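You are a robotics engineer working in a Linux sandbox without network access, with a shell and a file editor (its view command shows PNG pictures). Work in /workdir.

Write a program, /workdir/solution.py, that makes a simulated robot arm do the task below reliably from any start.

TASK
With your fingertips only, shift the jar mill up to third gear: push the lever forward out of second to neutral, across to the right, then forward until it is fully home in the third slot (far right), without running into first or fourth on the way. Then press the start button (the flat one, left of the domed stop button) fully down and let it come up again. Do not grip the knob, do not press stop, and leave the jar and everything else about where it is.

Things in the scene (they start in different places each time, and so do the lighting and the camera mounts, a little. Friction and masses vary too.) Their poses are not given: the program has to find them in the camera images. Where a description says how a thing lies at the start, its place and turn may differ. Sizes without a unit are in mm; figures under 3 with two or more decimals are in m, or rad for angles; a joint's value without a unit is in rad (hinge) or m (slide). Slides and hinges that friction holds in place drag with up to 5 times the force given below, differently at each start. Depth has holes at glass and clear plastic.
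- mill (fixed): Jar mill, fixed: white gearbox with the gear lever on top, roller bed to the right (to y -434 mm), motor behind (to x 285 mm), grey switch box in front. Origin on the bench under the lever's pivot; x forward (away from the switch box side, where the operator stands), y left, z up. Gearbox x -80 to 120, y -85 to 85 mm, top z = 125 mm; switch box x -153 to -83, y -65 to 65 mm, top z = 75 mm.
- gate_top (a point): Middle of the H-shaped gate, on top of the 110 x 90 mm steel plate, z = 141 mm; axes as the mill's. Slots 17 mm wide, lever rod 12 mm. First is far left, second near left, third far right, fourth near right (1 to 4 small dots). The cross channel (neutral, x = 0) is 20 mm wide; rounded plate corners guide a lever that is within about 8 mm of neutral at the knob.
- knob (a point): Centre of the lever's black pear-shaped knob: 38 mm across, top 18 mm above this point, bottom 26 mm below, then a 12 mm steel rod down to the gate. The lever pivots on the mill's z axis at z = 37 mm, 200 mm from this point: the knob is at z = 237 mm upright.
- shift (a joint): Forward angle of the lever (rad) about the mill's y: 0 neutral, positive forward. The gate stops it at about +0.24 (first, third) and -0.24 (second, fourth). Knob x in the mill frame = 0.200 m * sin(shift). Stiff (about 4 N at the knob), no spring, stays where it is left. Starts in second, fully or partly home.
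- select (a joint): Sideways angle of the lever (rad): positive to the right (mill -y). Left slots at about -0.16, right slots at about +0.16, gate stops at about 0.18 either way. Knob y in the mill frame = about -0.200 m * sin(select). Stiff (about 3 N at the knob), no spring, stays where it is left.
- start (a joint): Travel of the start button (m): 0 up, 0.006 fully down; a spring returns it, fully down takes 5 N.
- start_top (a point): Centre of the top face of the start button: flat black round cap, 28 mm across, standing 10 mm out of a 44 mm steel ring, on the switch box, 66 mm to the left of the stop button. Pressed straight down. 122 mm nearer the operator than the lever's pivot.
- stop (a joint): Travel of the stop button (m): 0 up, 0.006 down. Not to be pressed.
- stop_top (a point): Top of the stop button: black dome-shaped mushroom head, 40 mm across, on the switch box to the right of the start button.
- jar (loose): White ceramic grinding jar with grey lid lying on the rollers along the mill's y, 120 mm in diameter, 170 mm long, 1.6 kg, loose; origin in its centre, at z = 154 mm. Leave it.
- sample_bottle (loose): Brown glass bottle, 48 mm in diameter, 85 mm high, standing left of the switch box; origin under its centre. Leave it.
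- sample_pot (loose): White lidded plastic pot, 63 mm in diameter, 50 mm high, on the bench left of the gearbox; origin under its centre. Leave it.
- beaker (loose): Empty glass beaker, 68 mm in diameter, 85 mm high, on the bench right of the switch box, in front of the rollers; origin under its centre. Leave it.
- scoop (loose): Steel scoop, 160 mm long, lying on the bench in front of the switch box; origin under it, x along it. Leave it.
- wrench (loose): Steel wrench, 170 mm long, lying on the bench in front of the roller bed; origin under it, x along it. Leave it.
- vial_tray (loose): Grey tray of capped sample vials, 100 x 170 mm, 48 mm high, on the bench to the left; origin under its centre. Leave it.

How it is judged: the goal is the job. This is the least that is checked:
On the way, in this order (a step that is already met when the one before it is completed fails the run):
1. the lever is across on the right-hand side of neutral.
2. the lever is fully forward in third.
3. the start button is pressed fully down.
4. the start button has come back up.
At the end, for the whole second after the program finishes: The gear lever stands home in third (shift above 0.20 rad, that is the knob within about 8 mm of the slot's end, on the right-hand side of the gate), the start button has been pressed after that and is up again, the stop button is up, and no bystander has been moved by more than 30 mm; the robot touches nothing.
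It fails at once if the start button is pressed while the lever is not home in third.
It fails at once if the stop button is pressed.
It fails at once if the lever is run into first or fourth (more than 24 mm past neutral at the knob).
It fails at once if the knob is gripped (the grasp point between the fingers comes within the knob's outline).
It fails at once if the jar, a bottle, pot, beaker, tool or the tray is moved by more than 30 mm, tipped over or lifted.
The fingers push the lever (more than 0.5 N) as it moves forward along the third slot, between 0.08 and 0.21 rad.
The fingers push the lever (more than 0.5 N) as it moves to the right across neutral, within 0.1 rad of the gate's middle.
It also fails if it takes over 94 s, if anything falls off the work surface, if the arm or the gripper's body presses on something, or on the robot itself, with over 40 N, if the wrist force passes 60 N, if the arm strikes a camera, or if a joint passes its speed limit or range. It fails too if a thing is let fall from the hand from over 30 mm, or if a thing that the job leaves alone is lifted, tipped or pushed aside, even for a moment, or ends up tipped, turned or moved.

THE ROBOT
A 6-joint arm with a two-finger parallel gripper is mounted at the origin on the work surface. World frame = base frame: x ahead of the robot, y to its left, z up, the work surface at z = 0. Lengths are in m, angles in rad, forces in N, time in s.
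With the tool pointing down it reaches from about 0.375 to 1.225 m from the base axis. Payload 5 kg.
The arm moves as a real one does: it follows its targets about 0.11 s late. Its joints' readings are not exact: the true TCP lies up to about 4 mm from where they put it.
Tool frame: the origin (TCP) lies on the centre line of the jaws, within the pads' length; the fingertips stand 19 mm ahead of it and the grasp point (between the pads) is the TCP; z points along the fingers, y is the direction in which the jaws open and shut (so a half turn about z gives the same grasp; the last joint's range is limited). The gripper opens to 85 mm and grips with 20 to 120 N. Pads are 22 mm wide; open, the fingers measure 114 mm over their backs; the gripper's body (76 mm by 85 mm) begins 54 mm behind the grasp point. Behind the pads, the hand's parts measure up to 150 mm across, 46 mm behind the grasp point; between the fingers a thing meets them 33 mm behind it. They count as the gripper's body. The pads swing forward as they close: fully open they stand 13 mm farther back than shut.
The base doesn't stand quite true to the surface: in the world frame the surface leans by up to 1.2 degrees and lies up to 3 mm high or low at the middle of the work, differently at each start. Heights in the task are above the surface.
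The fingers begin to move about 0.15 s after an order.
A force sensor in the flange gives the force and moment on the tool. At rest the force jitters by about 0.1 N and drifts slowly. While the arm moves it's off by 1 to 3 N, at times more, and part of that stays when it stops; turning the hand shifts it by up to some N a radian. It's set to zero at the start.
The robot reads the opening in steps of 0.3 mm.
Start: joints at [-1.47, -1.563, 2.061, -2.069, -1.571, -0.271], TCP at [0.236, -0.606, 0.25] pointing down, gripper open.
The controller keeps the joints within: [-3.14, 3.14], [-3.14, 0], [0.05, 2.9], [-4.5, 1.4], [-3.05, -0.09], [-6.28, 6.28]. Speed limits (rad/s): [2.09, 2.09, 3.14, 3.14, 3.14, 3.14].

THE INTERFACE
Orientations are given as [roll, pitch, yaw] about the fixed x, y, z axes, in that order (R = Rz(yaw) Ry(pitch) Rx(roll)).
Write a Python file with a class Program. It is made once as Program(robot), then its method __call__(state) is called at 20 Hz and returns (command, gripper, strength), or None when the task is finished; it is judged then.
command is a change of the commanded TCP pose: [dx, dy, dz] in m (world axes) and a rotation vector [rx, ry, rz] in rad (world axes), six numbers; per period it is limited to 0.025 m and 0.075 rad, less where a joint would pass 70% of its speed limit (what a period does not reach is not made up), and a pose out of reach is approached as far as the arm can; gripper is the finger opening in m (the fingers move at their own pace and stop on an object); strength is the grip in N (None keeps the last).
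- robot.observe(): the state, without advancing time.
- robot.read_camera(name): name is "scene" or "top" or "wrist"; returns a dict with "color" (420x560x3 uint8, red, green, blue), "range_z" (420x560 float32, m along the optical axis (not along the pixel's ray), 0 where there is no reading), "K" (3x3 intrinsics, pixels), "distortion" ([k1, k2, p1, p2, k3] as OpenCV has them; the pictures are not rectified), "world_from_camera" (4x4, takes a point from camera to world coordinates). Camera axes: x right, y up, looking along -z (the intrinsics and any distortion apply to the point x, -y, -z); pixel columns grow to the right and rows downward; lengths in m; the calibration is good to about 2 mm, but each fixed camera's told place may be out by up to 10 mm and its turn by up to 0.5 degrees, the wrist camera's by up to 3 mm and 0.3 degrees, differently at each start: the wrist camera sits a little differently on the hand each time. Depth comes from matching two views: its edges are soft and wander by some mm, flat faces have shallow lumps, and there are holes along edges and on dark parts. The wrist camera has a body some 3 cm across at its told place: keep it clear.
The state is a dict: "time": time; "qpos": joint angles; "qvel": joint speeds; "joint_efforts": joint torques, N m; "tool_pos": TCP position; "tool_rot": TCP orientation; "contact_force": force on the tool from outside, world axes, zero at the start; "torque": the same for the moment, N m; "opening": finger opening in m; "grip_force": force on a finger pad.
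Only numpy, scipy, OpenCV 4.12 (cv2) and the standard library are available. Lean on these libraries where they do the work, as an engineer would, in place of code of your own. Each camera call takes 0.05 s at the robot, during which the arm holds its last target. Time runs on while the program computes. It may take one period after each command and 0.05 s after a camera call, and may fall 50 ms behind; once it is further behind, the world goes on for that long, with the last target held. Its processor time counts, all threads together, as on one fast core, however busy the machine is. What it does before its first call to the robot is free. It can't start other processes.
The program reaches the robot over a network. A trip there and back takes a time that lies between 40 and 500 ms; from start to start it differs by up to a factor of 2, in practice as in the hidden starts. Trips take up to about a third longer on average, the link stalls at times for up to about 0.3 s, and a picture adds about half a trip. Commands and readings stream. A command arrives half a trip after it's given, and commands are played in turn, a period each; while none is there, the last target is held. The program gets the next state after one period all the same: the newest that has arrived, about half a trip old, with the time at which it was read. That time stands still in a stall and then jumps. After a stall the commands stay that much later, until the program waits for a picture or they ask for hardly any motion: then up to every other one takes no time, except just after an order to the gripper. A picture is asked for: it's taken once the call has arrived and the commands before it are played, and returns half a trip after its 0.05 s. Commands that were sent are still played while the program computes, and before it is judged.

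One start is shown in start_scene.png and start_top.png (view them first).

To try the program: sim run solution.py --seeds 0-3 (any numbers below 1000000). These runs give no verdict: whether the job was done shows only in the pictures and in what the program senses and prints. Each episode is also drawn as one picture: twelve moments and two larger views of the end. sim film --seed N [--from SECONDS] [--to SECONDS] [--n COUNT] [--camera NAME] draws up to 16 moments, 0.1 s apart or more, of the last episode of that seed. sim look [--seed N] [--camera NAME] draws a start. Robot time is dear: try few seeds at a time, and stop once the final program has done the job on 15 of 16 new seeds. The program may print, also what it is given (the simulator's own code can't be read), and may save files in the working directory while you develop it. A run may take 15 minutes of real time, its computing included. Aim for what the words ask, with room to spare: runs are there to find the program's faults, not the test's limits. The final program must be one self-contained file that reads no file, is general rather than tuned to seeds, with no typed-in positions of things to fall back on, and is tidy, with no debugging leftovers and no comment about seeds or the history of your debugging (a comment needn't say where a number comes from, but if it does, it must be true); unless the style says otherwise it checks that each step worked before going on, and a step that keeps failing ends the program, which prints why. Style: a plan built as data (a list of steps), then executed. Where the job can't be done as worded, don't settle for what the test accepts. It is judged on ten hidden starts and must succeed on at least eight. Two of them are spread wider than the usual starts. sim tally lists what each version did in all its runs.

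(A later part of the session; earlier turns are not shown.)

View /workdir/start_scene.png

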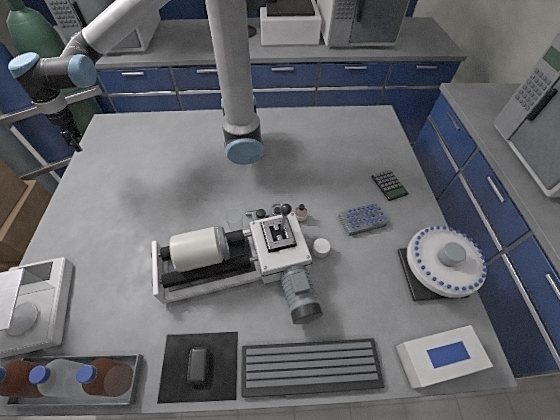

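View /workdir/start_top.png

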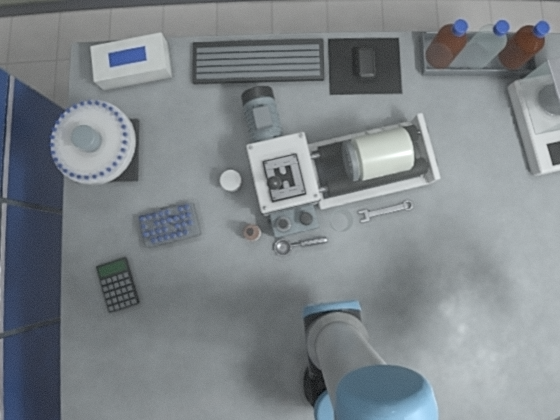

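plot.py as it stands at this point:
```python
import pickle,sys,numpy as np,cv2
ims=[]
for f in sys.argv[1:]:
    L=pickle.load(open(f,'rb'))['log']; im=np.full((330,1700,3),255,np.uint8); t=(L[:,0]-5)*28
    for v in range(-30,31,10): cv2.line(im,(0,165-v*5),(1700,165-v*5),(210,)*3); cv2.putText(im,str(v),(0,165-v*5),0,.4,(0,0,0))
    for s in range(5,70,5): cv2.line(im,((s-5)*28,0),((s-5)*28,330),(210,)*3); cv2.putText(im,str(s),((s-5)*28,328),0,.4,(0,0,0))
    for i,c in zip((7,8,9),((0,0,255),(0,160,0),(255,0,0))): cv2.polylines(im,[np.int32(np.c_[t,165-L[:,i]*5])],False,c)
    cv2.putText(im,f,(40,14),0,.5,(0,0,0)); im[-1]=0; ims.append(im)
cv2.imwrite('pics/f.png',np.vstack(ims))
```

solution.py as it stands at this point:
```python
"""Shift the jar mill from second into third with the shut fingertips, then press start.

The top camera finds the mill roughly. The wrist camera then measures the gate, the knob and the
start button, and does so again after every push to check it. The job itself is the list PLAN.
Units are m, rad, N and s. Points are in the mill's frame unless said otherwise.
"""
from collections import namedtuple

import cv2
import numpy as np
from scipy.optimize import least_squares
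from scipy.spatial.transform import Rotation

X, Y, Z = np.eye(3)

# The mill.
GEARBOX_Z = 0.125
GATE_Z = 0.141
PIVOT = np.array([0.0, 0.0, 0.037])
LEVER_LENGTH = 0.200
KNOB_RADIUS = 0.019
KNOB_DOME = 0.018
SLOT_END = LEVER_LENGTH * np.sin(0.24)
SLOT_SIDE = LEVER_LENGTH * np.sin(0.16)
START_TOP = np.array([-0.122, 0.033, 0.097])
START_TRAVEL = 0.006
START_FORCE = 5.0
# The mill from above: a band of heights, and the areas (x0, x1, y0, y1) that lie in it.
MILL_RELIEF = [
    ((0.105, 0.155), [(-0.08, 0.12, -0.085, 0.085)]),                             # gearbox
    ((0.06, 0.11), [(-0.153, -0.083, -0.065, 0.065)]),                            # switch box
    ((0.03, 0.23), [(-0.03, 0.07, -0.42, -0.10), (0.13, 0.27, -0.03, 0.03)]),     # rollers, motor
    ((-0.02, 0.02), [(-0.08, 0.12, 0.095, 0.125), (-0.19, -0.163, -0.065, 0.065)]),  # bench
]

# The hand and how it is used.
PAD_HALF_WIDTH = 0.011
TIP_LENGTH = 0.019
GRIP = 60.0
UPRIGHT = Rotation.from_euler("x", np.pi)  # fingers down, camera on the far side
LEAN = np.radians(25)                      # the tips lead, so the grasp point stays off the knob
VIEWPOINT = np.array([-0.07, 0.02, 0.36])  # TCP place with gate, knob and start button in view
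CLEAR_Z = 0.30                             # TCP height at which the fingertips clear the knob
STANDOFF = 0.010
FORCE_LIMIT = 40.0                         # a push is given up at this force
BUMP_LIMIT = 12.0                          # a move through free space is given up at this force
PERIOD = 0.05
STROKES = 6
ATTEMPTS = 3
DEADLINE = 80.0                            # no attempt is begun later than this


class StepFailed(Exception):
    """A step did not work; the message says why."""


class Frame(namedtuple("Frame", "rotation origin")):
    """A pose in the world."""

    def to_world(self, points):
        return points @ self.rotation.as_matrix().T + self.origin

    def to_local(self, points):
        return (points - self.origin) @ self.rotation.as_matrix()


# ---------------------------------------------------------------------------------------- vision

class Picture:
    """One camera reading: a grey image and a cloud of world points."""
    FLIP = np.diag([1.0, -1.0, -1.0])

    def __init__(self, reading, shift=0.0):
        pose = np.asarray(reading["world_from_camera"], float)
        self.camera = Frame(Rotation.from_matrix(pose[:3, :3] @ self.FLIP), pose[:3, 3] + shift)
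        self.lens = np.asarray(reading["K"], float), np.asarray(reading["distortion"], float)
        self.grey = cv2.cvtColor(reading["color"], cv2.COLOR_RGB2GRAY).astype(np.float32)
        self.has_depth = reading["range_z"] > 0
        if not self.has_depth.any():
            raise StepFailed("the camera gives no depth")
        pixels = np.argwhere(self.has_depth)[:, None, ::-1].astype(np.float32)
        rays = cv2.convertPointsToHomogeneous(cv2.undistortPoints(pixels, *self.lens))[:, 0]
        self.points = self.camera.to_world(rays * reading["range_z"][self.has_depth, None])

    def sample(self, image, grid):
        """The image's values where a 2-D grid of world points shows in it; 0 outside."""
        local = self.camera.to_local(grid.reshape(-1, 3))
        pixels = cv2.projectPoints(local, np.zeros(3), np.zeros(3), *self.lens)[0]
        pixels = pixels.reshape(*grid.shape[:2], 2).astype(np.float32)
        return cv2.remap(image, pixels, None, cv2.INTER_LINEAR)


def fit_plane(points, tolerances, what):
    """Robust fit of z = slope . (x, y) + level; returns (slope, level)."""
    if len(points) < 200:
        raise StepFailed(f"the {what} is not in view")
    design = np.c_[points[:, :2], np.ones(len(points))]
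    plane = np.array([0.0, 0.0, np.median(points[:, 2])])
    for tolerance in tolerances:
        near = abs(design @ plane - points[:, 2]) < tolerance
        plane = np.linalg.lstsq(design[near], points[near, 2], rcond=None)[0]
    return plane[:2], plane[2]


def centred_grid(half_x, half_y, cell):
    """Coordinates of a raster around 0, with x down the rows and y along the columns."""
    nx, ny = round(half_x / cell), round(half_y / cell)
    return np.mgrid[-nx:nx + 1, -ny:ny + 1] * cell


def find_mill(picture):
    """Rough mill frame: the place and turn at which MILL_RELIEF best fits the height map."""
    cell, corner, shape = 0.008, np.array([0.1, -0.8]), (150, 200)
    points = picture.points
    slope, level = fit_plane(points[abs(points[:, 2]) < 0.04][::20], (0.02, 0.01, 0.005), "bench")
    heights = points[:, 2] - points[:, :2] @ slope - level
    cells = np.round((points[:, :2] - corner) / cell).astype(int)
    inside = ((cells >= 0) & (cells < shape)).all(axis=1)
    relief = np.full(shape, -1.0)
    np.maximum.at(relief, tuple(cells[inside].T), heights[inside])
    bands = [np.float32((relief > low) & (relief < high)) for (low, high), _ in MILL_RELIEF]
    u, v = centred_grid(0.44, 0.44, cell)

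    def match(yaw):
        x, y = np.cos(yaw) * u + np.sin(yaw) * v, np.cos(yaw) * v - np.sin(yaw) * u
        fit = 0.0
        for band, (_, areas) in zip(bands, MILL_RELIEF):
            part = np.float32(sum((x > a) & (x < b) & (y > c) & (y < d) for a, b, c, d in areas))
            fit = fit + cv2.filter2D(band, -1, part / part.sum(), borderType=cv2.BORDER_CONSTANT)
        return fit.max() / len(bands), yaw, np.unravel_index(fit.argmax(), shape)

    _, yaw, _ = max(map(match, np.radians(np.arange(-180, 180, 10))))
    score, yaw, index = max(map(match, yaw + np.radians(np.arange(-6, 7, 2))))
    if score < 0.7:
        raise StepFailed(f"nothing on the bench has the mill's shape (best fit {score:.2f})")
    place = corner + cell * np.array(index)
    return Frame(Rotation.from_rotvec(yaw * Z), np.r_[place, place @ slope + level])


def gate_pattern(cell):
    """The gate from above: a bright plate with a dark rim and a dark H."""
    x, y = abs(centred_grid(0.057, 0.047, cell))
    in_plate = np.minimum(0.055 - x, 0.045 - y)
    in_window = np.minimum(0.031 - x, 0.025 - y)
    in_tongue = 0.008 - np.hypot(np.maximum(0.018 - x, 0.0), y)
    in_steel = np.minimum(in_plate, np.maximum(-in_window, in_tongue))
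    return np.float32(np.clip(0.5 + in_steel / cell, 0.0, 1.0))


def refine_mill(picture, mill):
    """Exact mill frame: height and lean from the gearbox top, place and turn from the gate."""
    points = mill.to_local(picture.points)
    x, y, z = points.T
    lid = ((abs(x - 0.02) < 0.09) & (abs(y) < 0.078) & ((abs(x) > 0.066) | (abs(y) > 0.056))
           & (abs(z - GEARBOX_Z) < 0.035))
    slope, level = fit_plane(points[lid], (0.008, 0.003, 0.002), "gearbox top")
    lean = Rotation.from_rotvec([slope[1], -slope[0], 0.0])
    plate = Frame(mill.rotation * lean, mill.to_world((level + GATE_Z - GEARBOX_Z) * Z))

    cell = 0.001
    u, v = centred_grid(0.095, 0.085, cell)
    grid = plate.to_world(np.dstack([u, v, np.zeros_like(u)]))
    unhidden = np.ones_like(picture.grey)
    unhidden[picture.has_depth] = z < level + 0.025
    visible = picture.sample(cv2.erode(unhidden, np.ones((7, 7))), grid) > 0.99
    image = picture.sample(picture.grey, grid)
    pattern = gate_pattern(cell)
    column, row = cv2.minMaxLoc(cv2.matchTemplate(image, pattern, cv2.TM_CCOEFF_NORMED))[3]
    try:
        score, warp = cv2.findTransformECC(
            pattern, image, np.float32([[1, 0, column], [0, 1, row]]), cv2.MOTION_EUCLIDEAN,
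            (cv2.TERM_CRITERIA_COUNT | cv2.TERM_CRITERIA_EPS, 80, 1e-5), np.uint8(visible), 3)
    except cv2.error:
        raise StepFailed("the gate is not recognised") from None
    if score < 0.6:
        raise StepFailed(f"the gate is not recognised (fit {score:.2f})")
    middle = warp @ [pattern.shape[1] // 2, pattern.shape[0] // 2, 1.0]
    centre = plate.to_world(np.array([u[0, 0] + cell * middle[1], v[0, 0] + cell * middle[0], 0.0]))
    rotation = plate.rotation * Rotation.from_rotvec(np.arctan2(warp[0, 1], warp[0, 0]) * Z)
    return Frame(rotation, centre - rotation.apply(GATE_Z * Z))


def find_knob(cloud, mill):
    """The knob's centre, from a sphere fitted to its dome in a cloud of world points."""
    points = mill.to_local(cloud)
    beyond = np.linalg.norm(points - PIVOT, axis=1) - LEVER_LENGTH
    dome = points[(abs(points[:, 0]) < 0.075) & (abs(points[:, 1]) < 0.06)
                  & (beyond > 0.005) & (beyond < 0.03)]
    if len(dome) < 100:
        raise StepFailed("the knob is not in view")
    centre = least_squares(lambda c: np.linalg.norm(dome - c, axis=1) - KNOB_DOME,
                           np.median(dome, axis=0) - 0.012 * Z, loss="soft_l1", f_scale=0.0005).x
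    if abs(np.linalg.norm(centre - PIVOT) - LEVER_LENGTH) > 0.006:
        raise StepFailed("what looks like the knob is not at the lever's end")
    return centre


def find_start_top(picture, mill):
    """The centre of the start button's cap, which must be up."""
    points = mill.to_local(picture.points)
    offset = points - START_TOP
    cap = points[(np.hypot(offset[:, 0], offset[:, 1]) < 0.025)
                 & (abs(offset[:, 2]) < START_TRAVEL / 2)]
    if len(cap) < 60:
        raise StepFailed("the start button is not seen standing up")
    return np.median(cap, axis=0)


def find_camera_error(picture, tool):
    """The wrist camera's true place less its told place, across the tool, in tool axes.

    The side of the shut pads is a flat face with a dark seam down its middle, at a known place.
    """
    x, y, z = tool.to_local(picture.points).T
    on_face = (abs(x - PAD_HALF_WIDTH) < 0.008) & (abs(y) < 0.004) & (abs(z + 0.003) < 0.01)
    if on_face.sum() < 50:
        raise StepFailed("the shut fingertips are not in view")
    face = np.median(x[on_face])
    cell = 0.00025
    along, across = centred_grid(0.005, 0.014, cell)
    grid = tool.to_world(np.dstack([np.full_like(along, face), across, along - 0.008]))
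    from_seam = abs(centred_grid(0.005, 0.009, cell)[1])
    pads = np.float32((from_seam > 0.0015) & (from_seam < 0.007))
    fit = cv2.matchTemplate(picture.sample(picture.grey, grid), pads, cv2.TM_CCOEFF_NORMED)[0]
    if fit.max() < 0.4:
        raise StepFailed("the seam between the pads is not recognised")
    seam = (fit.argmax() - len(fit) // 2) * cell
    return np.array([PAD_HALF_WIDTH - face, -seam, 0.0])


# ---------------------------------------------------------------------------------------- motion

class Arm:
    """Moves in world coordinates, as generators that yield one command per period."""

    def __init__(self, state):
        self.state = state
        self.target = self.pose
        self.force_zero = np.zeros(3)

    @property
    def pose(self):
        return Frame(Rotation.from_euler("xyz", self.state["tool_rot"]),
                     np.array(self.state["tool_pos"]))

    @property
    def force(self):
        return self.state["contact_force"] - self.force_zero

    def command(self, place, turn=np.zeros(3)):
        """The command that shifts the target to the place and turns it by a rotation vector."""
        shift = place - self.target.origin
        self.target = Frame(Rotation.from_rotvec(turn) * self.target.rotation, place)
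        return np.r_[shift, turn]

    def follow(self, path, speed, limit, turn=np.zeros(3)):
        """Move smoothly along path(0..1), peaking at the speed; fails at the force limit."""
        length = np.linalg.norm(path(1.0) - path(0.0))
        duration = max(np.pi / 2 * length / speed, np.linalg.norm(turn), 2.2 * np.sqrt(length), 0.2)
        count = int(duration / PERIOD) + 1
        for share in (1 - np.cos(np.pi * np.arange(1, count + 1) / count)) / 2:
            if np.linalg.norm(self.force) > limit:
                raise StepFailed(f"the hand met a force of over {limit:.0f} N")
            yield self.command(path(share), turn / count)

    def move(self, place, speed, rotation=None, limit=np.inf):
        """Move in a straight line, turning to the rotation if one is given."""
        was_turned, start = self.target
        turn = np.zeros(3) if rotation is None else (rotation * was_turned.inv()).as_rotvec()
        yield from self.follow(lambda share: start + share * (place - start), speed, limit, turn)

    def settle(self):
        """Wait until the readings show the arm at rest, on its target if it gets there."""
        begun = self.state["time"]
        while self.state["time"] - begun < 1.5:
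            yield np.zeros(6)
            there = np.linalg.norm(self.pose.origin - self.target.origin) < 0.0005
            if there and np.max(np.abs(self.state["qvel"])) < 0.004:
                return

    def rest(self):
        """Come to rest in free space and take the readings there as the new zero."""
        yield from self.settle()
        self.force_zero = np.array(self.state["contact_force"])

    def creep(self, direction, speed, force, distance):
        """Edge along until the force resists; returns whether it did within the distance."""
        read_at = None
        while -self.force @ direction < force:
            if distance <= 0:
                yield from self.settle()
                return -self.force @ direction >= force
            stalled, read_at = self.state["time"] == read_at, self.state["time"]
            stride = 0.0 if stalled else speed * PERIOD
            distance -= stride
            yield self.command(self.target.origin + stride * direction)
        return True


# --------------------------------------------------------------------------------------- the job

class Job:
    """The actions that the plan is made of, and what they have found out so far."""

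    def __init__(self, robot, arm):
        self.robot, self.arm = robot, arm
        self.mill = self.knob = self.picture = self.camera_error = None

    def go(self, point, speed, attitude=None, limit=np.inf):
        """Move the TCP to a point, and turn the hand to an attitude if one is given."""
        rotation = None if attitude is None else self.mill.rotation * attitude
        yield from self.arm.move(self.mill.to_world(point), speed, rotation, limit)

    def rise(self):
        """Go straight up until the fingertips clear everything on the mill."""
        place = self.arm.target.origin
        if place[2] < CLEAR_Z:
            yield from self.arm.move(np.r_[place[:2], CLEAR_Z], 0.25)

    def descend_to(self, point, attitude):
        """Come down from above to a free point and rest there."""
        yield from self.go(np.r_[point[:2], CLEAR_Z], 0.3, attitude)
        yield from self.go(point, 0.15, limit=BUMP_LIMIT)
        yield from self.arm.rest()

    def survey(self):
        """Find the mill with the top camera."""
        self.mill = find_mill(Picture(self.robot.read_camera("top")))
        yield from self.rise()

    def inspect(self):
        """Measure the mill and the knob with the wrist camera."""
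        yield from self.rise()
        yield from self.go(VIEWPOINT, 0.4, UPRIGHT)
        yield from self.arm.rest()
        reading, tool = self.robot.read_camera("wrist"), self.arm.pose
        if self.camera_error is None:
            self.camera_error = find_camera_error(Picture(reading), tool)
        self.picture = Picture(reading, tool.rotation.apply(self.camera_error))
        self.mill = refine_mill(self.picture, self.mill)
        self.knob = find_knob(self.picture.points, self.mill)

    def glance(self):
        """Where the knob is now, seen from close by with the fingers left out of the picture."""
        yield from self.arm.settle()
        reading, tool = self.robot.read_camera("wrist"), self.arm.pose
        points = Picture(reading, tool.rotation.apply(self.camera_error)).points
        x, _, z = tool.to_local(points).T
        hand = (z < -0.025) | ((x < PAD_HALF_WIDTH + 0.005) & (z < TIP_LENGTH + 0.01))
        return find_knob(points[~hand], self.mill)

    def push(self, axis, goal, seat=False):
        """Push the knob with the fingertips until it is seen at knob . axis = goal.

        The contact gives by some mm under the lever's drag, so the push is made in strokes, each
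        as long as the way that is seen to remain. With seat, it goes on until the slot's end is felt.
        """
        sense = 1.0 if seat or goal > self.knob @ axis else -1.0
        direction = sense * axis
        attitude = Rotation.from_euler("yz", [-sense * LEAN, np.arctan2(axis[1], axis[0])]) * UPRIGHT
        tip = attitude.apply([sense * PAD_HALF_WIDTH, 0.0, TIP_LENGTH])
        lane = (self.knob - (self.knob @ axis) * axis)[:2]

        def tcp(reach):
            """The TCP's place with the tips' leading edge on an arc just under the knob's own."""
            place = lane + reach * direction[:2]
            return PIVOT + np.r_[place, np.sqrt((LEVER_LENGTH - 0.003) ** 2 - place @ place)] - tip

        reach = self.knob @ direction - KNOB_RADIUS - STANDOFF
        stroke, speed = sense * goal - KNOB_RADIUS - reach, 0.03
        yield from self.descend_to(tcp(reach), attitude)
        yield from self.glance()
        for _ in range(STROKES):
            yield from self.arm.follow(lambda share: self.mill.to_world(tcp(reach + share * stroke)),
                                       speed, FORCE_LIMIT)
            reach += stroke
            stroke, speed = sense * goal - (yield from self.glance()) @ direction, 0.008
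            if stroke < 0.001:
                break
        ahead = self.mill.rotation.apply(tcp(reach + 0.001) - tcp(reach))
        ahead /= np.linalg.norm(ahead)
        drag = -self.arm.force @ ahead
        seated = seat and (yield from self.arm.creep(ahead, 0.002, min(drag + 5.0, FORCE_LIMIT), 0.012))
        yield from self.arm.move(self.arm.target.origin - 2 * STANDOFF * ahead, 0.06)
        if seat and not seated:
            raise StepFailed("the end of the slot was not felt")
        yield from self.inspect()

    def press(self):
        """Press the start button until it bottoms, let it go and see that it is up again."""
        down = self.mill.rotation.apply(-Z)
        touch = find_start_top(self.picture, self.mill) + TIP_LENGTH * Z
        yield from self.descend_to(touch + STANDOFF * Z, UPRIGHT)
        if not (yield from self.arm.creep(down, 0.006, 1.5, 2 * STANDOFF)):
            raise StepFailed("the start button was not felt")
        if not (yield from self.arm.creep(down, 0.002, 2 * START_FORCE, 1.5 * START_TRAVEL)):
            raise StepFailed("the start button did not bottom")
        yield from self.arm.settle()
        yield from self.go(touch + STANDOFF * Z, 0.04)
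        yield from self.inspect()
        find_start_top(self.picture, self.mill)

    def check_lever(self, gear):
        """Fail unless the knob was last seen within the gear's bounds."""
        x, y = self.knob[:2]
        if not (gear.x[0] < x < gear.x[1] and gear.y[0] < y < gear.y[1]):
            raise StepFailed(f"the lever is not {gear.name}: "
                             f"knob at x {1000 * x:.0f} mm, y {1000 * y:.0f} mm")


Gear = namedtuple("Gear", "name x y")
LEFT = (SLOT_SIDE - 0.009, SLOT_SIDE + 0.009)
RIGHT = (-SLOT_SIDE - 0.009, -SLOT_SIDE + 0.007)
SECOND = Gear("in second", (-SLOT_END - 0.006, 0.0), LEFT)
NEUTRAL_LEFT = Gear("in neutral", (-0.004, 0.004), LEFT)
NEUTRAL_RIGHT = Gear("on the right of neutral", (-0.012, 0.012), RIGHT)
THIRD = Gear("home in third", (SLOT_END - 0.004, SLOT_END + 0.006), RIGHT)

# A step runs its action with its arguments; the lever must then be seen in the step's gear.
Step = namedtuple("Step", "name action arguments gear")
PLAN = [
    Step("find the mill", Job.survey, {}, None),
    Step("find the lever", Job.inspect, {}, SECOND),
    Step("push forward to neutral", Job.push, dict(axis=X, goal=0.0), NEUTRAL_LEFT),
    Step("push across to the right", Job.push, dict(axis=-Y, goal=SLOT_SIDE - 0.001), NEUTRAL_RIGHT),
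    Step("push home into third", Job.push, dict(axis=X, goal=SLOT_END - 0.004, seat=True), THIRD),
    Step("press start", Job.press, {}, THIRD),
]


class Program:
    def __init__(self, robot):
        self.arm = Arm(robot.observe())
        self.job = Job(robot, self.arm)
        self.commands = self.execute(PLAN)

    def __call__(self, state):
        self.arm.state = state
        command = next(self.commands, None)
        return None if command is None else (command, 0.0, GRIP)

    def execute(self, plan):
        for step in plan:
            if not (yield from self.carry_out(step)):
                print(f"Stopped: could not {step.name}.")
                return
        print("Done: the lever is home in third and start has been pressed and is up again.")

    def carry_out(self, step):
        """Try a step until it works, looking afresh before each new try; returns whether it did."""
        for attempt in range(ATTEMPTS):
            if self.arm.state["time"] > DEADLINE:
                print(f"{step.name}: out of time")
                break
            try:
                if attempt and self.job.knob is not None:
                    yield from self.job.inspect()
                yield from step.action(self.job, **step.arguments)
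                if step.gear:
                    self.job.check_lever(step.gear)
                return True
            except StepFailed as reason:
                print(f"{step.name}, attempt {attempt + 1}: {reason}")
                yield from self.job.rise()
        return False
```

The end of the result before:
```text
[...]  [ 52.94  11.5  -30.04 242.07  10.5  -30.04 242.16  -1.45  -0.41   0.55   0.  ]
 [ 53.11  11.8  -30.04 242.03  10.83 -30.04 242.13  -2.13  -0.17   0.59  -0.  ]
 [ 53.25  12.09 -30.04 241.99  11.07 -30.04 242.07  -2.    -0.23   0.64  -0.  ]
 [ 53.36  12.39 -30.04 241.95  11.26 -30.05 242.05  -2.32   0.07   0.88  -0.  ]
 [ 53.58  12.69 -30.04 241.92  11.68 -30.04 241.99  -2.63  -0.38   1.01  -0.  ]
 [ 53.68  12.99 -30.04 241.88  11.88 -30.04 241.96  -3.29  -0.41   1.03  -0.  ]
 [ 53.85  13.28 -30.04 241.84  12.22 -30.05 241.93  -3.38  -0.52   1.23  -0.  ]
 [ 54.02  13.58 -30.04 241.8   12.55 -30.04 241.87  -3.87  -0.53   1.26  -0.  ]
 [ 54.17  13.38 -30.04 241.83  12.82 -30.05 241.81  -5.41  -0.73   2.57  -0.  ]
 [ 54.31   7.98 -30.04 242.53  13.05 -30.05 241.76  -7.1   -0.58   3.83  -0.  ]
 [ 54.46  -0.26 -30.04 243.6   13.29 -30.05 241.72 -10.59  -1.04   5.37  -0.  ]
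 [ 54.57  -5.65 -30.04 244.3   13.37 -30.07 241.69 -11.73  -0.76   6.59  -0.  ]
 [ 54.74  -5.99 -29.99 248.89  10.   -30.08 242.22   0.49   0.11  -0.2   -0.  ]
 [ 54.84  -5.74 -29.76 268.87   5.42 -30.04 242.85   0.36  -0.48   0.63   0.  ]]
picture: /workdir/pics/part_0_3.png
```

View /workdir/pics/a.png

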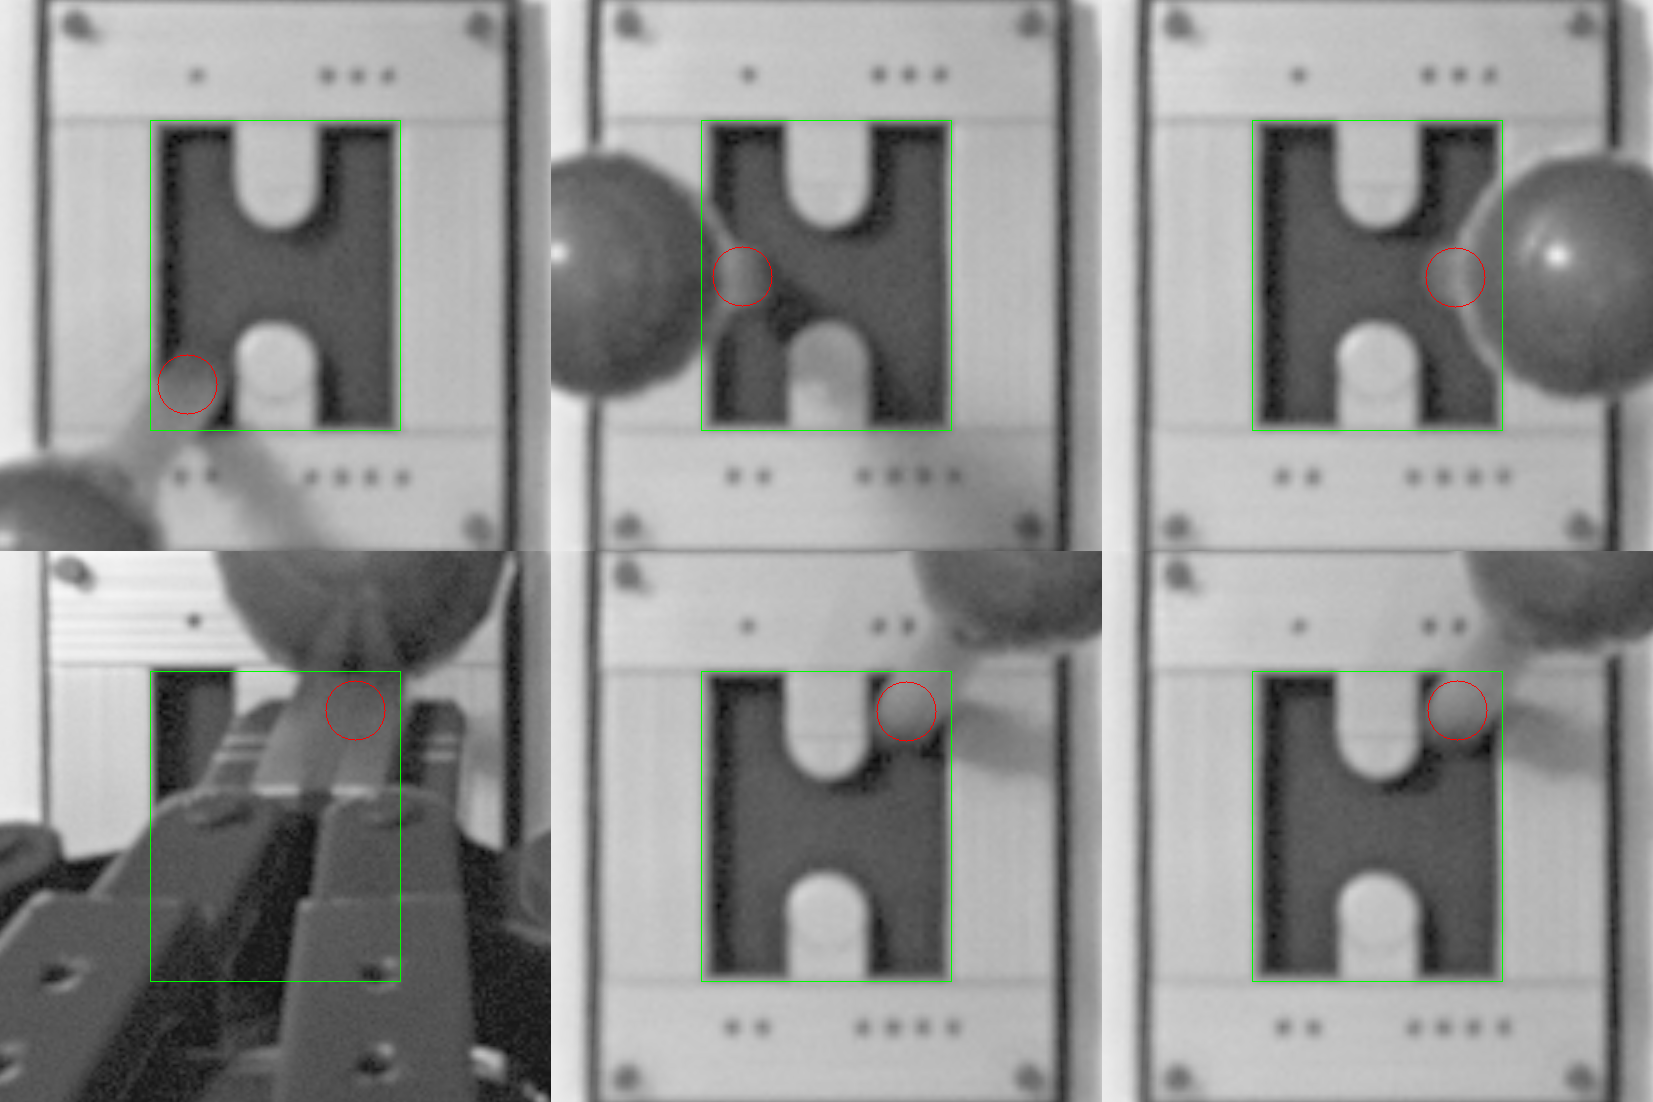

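```bash
cd /workdir; python3 - <<'E'
s=open('solution.py').read()
def rep(a,b):
    global s
    assert a in s,a
    s=s.replace(a,b)
rep('''SLOT_END = LEVER_LENGTH * np.sin(0.24)
SLOT_SIDE = LEVER_LENGTH * np.sin(0.16)
''','''SLOT_END = 0.043    # the knob's x as measured with the rod against the end of third
SLOT_SIDE = 0.0305  # the knob's y with the rod in the middle of a left slot
''')
rep("0.031 - x, 0.025 - y","0.030 - x, 0.024 - y")
rep("        yield from self.glance()\n","        # Close views are tied to the last inspection, which had the gate in the same picture.\n        seen_goal = sense * goal + ((yield from self.glance()) - self.knob) @ direction\n")
rep("stroke, speed = sense * goal - (yield from","stroke, speed = seen_goal - (yield from")
rep("LEVER_LENGTH - 0.003) ** 2","LEVER_LENGTH - 0.005) ** 2")
rep("0.002, min(drag + 5.0, FORCE_LIMIT), 0.012","0.0015, min(drag + 5.0, FORCE_LIMIT), 0.012")
rep("goal=SLOT_SIDE - 0.001","goal=SLOT_SIDE")
rep("goal=SLOT_END - 0.004","goal=SLOT_END - 0.003")
rep("(SLOT_END - 0.004, SLOT_END + 0.006)","(SLOT_END - 0.002, SLOT_END + 0.008)")
rep("-SLOT_END - 0.006","-SLOT_END - 0.008")
open('solution.py','w').write(s)
E
rm data/r_*; cat solution.py devtail.py > dev.py; sim run dev.py --seeds 4-7; python3 plot.py data/r_*
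```

View /workdir/pics/f.png

```text
seed 4: ran (56.98 s, 0.42 s of it while the program computed)
  peaks (forces smoothed over 0.04 s; joint_speed as a share of its limit): {'wrist_N': 29.32, 'joint_speed': 0.4}
  printed:
    t 5.0 ecc 0.93 mill [612.  74.  -3.] [ -0.2   1.1 -14.4] knob [-27.7  32.7 233.3] start [-120.6   32.9   96.5]
       glance [-25.3  32.3 233.3] tcp-knob [-49.4   0.4  -0. ] F [-0.  -0.   0.2]
       glance [ -6.   32.3 235.4] tcp-knob [-31.1   0.5   5.5] F [-6.2  1.2  3.8]
       glance [  2.6  32.3 235.7] tcp-knob [-31.4   0.5   5.9] F [-5.8  1.1  3.9]
    t 14.8 ecc 0.94 mill [612.  74.  -3.] [ -0.2   1.1 -14.5] knob [ -0.2  32.7 235.6] start [-121.1   32.3   96.5]
       glance [  0.6  30.9 236.6] tcp-knob [-0.8 48.9 -2.1] F [ 0.  -0.1 -0.2]
       glance [  0.9 -25.2 237.9] tcp-knob [-0.8 32.   6.7] F [-0.4  5.5  3.1]
       glance [  1.  -32.4 236.9] tcp-knob [-0.9 32.1  7.2] F [0.2 5.7 4.1]
    t 31.0 ecc 0.95 mill [612.  74.  -3.] [ -0.2   1.1 -14.4] knob [ -0.2 -31.1 235.9] start [-120.4   32.4   96.3]
       glance [  2.9 -31.  235.8] tcp-knob [-50.1  -0.1   4. ] F [0.3 0.1 0. ]
       glance [ 35.1 -30.9 233.7] tcp-knob [-32.1  -0.2   7.4] F [-4.7 -0.4  4.1]
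       glance [ 43.4 -30.8 232.3] tcp-knob [-32.3  -0.2   7.9] F [-4.6 -0.2  3.9]
    t 43.7 ecc 0.95 mill [612.  74.  -3.] [ -0.2   1.1 -14.4] knob [ 43.1 -31.1 230.9] start [-120.2   32.8   96.3]
    t 55.2 ecc 0.95 mill [612.  74.  -3.] [ -0.2   1.  -14.5] knob [ 43.4 -31.  230.9] start [-120.6   31.5   96.5]
    Done: the lever is home in third and start has been pressed and is up again.
    data/r_392099.pkl camerr [0.00106794 0.00075    0.        ]
seed 5: ran (61.0 s, 0.3 s of it while the program computed)
  peaks (forces smoothed over 0.04 s; joint_speed as a share of its limit): {'wrist_N': 33.39, 'joint_speed': 0.42}
  printed:
    t 5.0 ecc 0.94 mill [568.  81.  -3.] [ 1.1  0.6 -7.5] knob [-41.6  32.2 229.8] start [-119.6   31.8   96.3]
       glance [-40.9  31.6 228.9] tcp-knob [-47.7   0.6  -0.4] F [ 0.1 -0.2  0. ]
       glance [ -5.8  32.1 233.9] tcp-knob [-31.3   0.2   7. ] F [-5.3  1.2  2.7]
       glance [  0.8  32.2 234.1] tcp-knob [-31.4   0.1   7.4] F [-5.5  0.7  3.1]
    t 16.7 ecc 0.92 mill [568.  82.  -3.] [ 1.2  0.6 -7.6] knob [ -1.2  31.9 234.6] start [-119.5   31.7   96.6]
       glance [ -1.1  31.3 234.7] tcp-knob [-0.2 47.6  0.1] F [-0.1  0.2  0.1]
       glance [ -0.2 -24.8 236.1] tcp-knob [-0.7 31.5  8.5] F [0.7 5.5 3.2]
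       glance [ -0.3 -31.3 235.2] tcp-knob [-0.7 31.7  8.9] F [0.1 5.2 3.8]
    t 32.2 ecc 0.93 mill [568.  82.  -3.] [ 1.2  0.6 -7.8] knob [ -0.9 -30.4 235.2] start [-119.7   31.7   96.5]
       glance [  1.1 -30.3 234.4] tcp-knob [-49.   -0.1   5.4] F [ 0.7 -0.2  0.2]
       glance [ 34.6 -29.8 232.3] tcp-knob [-31.6  -0.7   8.9] F [-4.7 -0.5  3.9]
       glance [ 42.  -29.7 230.9] tcp-knob [-31.6  -0.7   9.4] F [-4.4 -0.3  4.4]
    t 46.5 ecc 0.94 mill [568.  82.  -3.] [ 1.2  0.6 -7.8] knob [ 42.1 -30.2 230.4] start [-119.6   31.2   96.5]
    t 59.0 ecc 0.94 mill [568.  81.  -3.] [ 1.1  0.5 -7.8] knob [ 42.6 -30.3 230.2] start [-119.9   32.    96.7]
    Done: the lever is home in third and start has been pressed and is up again.
    data/r_387669.pkl camerr [-0.00069257 -0.          0.        ]
seed 6: ran (57.92 s, 0.48 s of it while the program computed)
  peaks (forces smoothed over 0.04 s; joint_speed as a share of its limit): {'wrist_N': 34.79, 'joint_speed': 0.46}
  printed:
    t 5.2 ecc 0.94 mill [538. 167.   2.] [ 0.4  1.4 -4.3] knob [-17.6  31.4 234.4] start [-120.4   32.5   96.8]
       glance [-16.8  31.2 233.9] tcp-knob [-47.8   0.3   2.4] F [-0.1  0.6  0.9]
       glance [ -7.1  31.3 234.8] tcp-knob [-30.    0.2   6.2] F [-5.6  1.3  2.9]
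       glance [  1.   31.3 235. ] tcp-knob [-30.1   0.2   6.7] F [-6.1  0.5  3.9]
    t 15.5 ecc 0.95 mill [538. 167.   3.] [ 0.4  1.4 -4.4] knob [  0.2  31.1 235.6] start [-121.3   32.    96.7]
       glance [  0.6  31.8 235.9] tcp-knob [-0.5 46.3 -0.8] F [ 0.1 -0.   0.3]
       glance [  1.2 -23.4 237. ] tcp-knob [-0.8 30.2  7.5] F [0.1 5.6 3. ]
       glance [  1.2 -29.9 236.1] tcp-knob [-0.8 30.2  7.9] F [0.1 5.3 3.7]
    t 29.4 ecc 0.94 mill [538. 167.   3.] [ 0.4  1.4 -4.5] knob [  0.  -30.5 235.7] start [-120.8   31.7   96.7]
       glance [  1.1 -30.6 235.2] tcp-knob [-48.1   0.    4.8] F [-0.5  0.3  0.1]
       glance [ 33.1 -30.3 233.1] tcp-knob [-30.1  -0.3   8.1] F [-4.7 -0.2  4.4]
       glance [ 41.  -30.3 231.8] tcp-knob [-30.   -0.2   8.5] F [-4.6 -0.4  4.5]
    t 43.1 ecc 0.96 mill [538. 167.   3.] [ 0.4  1.4 -4.5] knob [ 43.3 -30.3 230.9] start [-120.9   32.    96.7]
    t 56.1 ecc 0.96 mill [538. 167.   3.] [ 0.4  1.3 -4.4] knob [ 43.4 -30.1 231. ] start [-120.7   32.    96.8]
    Done: the lever is home in third and start has been pressed and is up again.
    data/r_430881.pkl camerr [ 0.00151406 -0.          0.        ]
seed 7: ran (55.33 s, 0.53 s of it while the program computed)
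  peaks (forces smoothed over 0.04 s; joint_speed as a share of its limit): {'wrist_N': 28.31, 'joint_speed': 0.54}
  printed:
    t 5.5 ecc 0.95 mill [479. 260.   2.] [ 0.8  0.3 -9.5] knob [-36.8  30.5 232.1] start [-121.    31.4   96.1]
       glance [-35.5  29.9 231.1] tcp-knob [-48.3   0.6  -0.5] F [-0.3 -0.4  0.3]
       glance [ -6.7  30.3 235. ] tcp-knob [-30.4   0.3   6.3] F [-6.2  0.8  3. ]
       glance [  1.3  30.4 235.2] tcp-knob [-30.6   0.1   6.8] F [-5.9  0.7  2.8]
    t 15.7 ecc 0.94 mill [479. 261.   2.] [ 1.   0.3 -9.5] knob [ -0.1  30.3 235.7] start [-120.9   31.8   96.6]
       glance [  1.1  30.7 236.5] tcp-knob [-1.2 46.7 -1.2] F [ 0.4 -0.2 -0.2]
       glance [  1.3 -23.8 237.3] tcp-knob [-1.3 30.7  7.2] F [0.1 5.3 0.1]
       glance [  1.4 -30.2 236.4] tcp-knob [-1.4 30.7  7.6] F [0.1 5.5 1.3]
    t 29.1 ecc 0.93 mill [478. 261.   2.] [ 1.   0.3 -9.5] knob [  0.3 -30.7 235.6] start [-120.7   31.1   96.4]
       glance [  1.8 -30.5 234.9] tcp-knob [-48.5  -0.2   5.1] F [ 0.2 -0.1 -0.1]
       glance [ 33.5 -30.2 232.9] tcp-knob [-30.6  -0.4   8.3] F [-5.  -0.4  3.8]
       glance [ 41.6 -30.1 231.5] tcp-knob [-30.8  -0.5   8.7] F [-4.6  0.1  4. ]
    t 41.5 ecc 0.93 mill [478. 261.   2.] [ 1.   0.3 -9.5] knob [ 42.1 -30.6 230.9] start [-120.6   31.6   96.3]
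    t 53.6 ecc 0.93 mill [478. 261.   2.] [ 1.   0.3 -9.5] knob [ 42.1 -30.6 230.9] start [-119.9   31.4   96.1]
    Done: the lever is home in third and start has been pressed and is up again.
    data/r_359335.pkl camerr [0.00147167 0.00175    0.        ]
seed 4 drawn, picture: /workdir/pics/film_15_4.png
seed 5 drawn, picture: /workdir/pics/film_15_5.png
seed 6 drawn, picture: /workdir/pics/film_15_6.png
seed 7 drawn, picture: /workdir/pics/film_15_7.png
4 run
```

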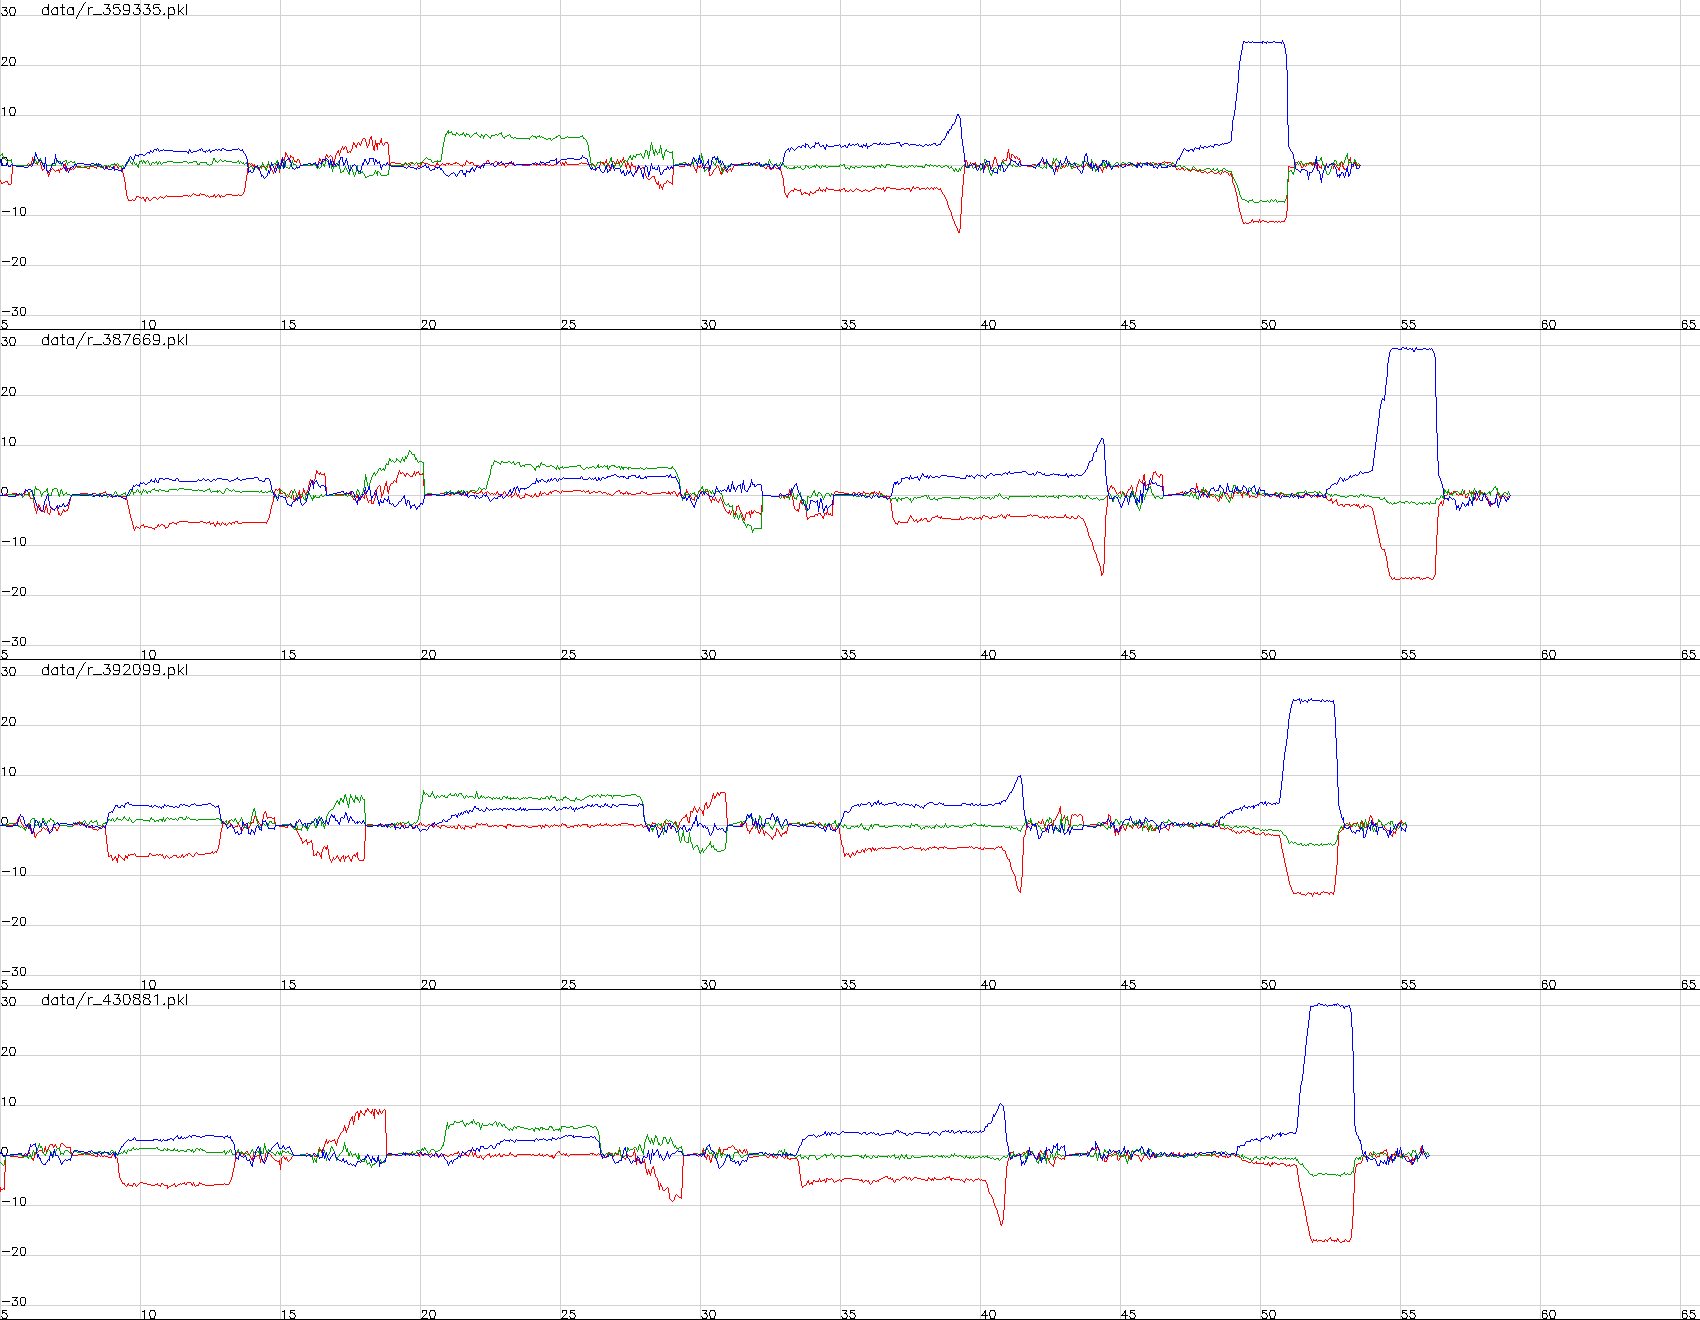

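```bash
cd /workdir; cat > k.py <<'E'
import pickle,glob,numpy as np
from solution import *
np.set_printoptions(precision=2,suppress=True,linewidth=200)
for f in sorted(glob.glob('data/r_*')):
    d=pickle.load(open(f,'rb')); L=d['log']; B=L[L[:,6]<124]
    print(f,[round(B[np.argmax(B[:,9]>F),6],1) for F in (1,1.5,3,4,5.5,8,20)], 'q',np.min([p['st']['qpos'] for p in d['p'][1:]],0),np.max([p['st']['qpos'] for p in d['p'][1:]],0))
a=[0,-.6127,-.57155,0,0,0]; dd=[.1807,0,0,.17415,.11985,.11655]; al=[np.pi/2,0,0,np.pi/2,-np.pi/2,0]
def fk(q):
    T=np.diag([-1.,-1,1,1]); o=[]
    for i in range(6):
        c,s,ca,sa=np.cos(q[i]),np.sin(q[i]),np.cos(al[i]),np.sin(al[i])
        T=T@np.array([[c,-s*ca,s*sa,a[i]*c],[s,c*ca,-c*sa,a[i]*s],[0,sa,ca,dd[i]],[0,0,0,1]]); o.append(T)
    return o
q0=np.array([-1.47,-1.5633,2.0612,-2.0688,-1.5708,-.271]); T=fk(q0)[-1]; print(T[:3,3]*1e3); TL=T[2,3]-.2503
for r in (.62,.54,.5,.46,.42):
  for nm,p,R in (('push1',[r-.09,.03,.23],Rotation.from_euler('y',-LEAN)*UPRIGHT),('push2',[r,.08,.235],Rotation.from_euler('yz',[-LEAN,-np.pi/2])*UPRIGHT),('press',[r-.122,.03,.11],UPRIGHT)):
    def e(q):
        T=fk(q)[-1]; return np.r_[T[:3,3]+TL*T[:3,2]-p,(Rotation.from_matrix(T[:3,:3])*R.inv()).as_rotvec()]
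    s=least_squares(e,[-.2,-1.9,2.3,-2,-1.57,-.2]); o=fk(s.x); u=o[1][:3,3]-o[0][:3,3]; u/=np.linalg.norm(u)
    print(r,nm,s.x,round(s.cost,8),'wrist1 from upper arm axis',round(np.linalg.norm(np.cross(o[2][:3,3]-o[0][:3,3],u)),3))
E
python3 k.py
```

View /workdir/pics/film_15_7.png

```text
data/r_359335.pkl [np.float64(114.6), np.float64(114.1), np.float64(113.4), np.float64(110.4), np.float64(109.1), np.float64(109.1), np.float64(108.9)] q [ 0.17 -1.95  2.02 -2.6  -1.93  0.31] [ 0.45 -1.51  2.52 -1.79 -1.55  2.23]
data/r_387669.pkl [np.float64(115.5), np.float64(114.8), np.float64(112.6), np.float64(110.9), np.float64(109.5), np.float64(109.5), np.float64(109.4)] q [-0.28 -1.94  2.08 -2.64 -1.98 -0.13] [ 0.15 -1.54  2.55 -1.8  -1.49  1.87]
data/r_392099.pkl [np.float64(118.7), np.float64(118.4), np.float64(116.0), np.float64(114.5), np.float64(112.9), np.float64(112.8), np.float64(112.6)] q [-0.21 -1.8   1.96 -2.65 -1.99  0.04] [ 0.13 -1.43  2.44 -1.81 -1.57  1.99]
data/r_430881.pkl [np.float64(113.6), np.float64(113.6), np.float64(110.8), np.float64(109.3), np.float64(107.6), np.float64(107.6), np.float64(107.3)] q [-0.08 -1.93  2.04 -2.61 -1.98  0.  ] [ 0.3  -1.52  2.51 -1.77 -1.56  1.98]
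[ 236.32 -605.91  403.88]
0.62 push1 [-0.36 -1.89  2.52 -2.61 -1.42 -1.9 ] 0.0 wrist1 from upper arm axis 0.333
0.62 push2 [ 0.03 -1.53  2.1  -2.13 -2.01  0.04] 0.0 wrist1 from upper arm axis 0.492
0.62 press [-0.3  -1.65  2.45 -2.37 -1.57 -1.87] 0.0 wrist1 from upper arm axis 0.363
0.54 push1 [-0.45 -2.13  2.62 -2.46 -1.38 -1.99] 0.0 wrist1 from upper arm axis 0.282
0.54 push2 [ 0.04 -1.66  2.23 -2.13 -2.01  0.04] 0.0 wrist1 from upper arm axis 0.452
0.54 press [-0.36 -1.82  2.58 -2.33 -1.57 -1.93] 0.0 wrist1 from upper arm axis 0.303
0.5 push1 [-0.52 -2.28  2.67 -2.34 -1.36 -2.05] 0.0 wrist1 from upper arm axis 0.261
0.5 push2 [ 0.04 -1.73  2.29 -2.11 -2.01  0.04] 0.0 wrist1 from upper arm axis 0.43
0.5 press [-0.4  -1.93  2.64 -2.28 -1.57 -1.97] 0.0 wrist1 from upper arm axis 0.273
0.46 push1 [-0.63 -2.47  2.7  -2.16 -1.32 -2.15] 0.0 wrist1 from upper arm axis 0.245
0.46 push2 [ 0.04 -1.8   2.35 -2.09 -2.01  0.05] 0.0 wrist1 from upper arm axis 0.408
0.46 press [-0.45 -2.06  2.7  -2.21 -1.57 -2.02] 0.0 wrist1 from upper arm axis 0.245
0.42 push1 [-0.79 -2.7   2.71 -1.9  -1.27 -2.31] 0.0 wrist1 from upper arm axis 0.24
0.42 push2 [ 0.05 -1.88  2.4  -2.06 -2.01  0.05] 0.0 wrist1 from upper arm axis 0.387
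0.42 press [-0.52 -2.22  2.75 -2.1  -1.57 -2.09] 0.0 wrist1 from upper arm axis 0.219
```

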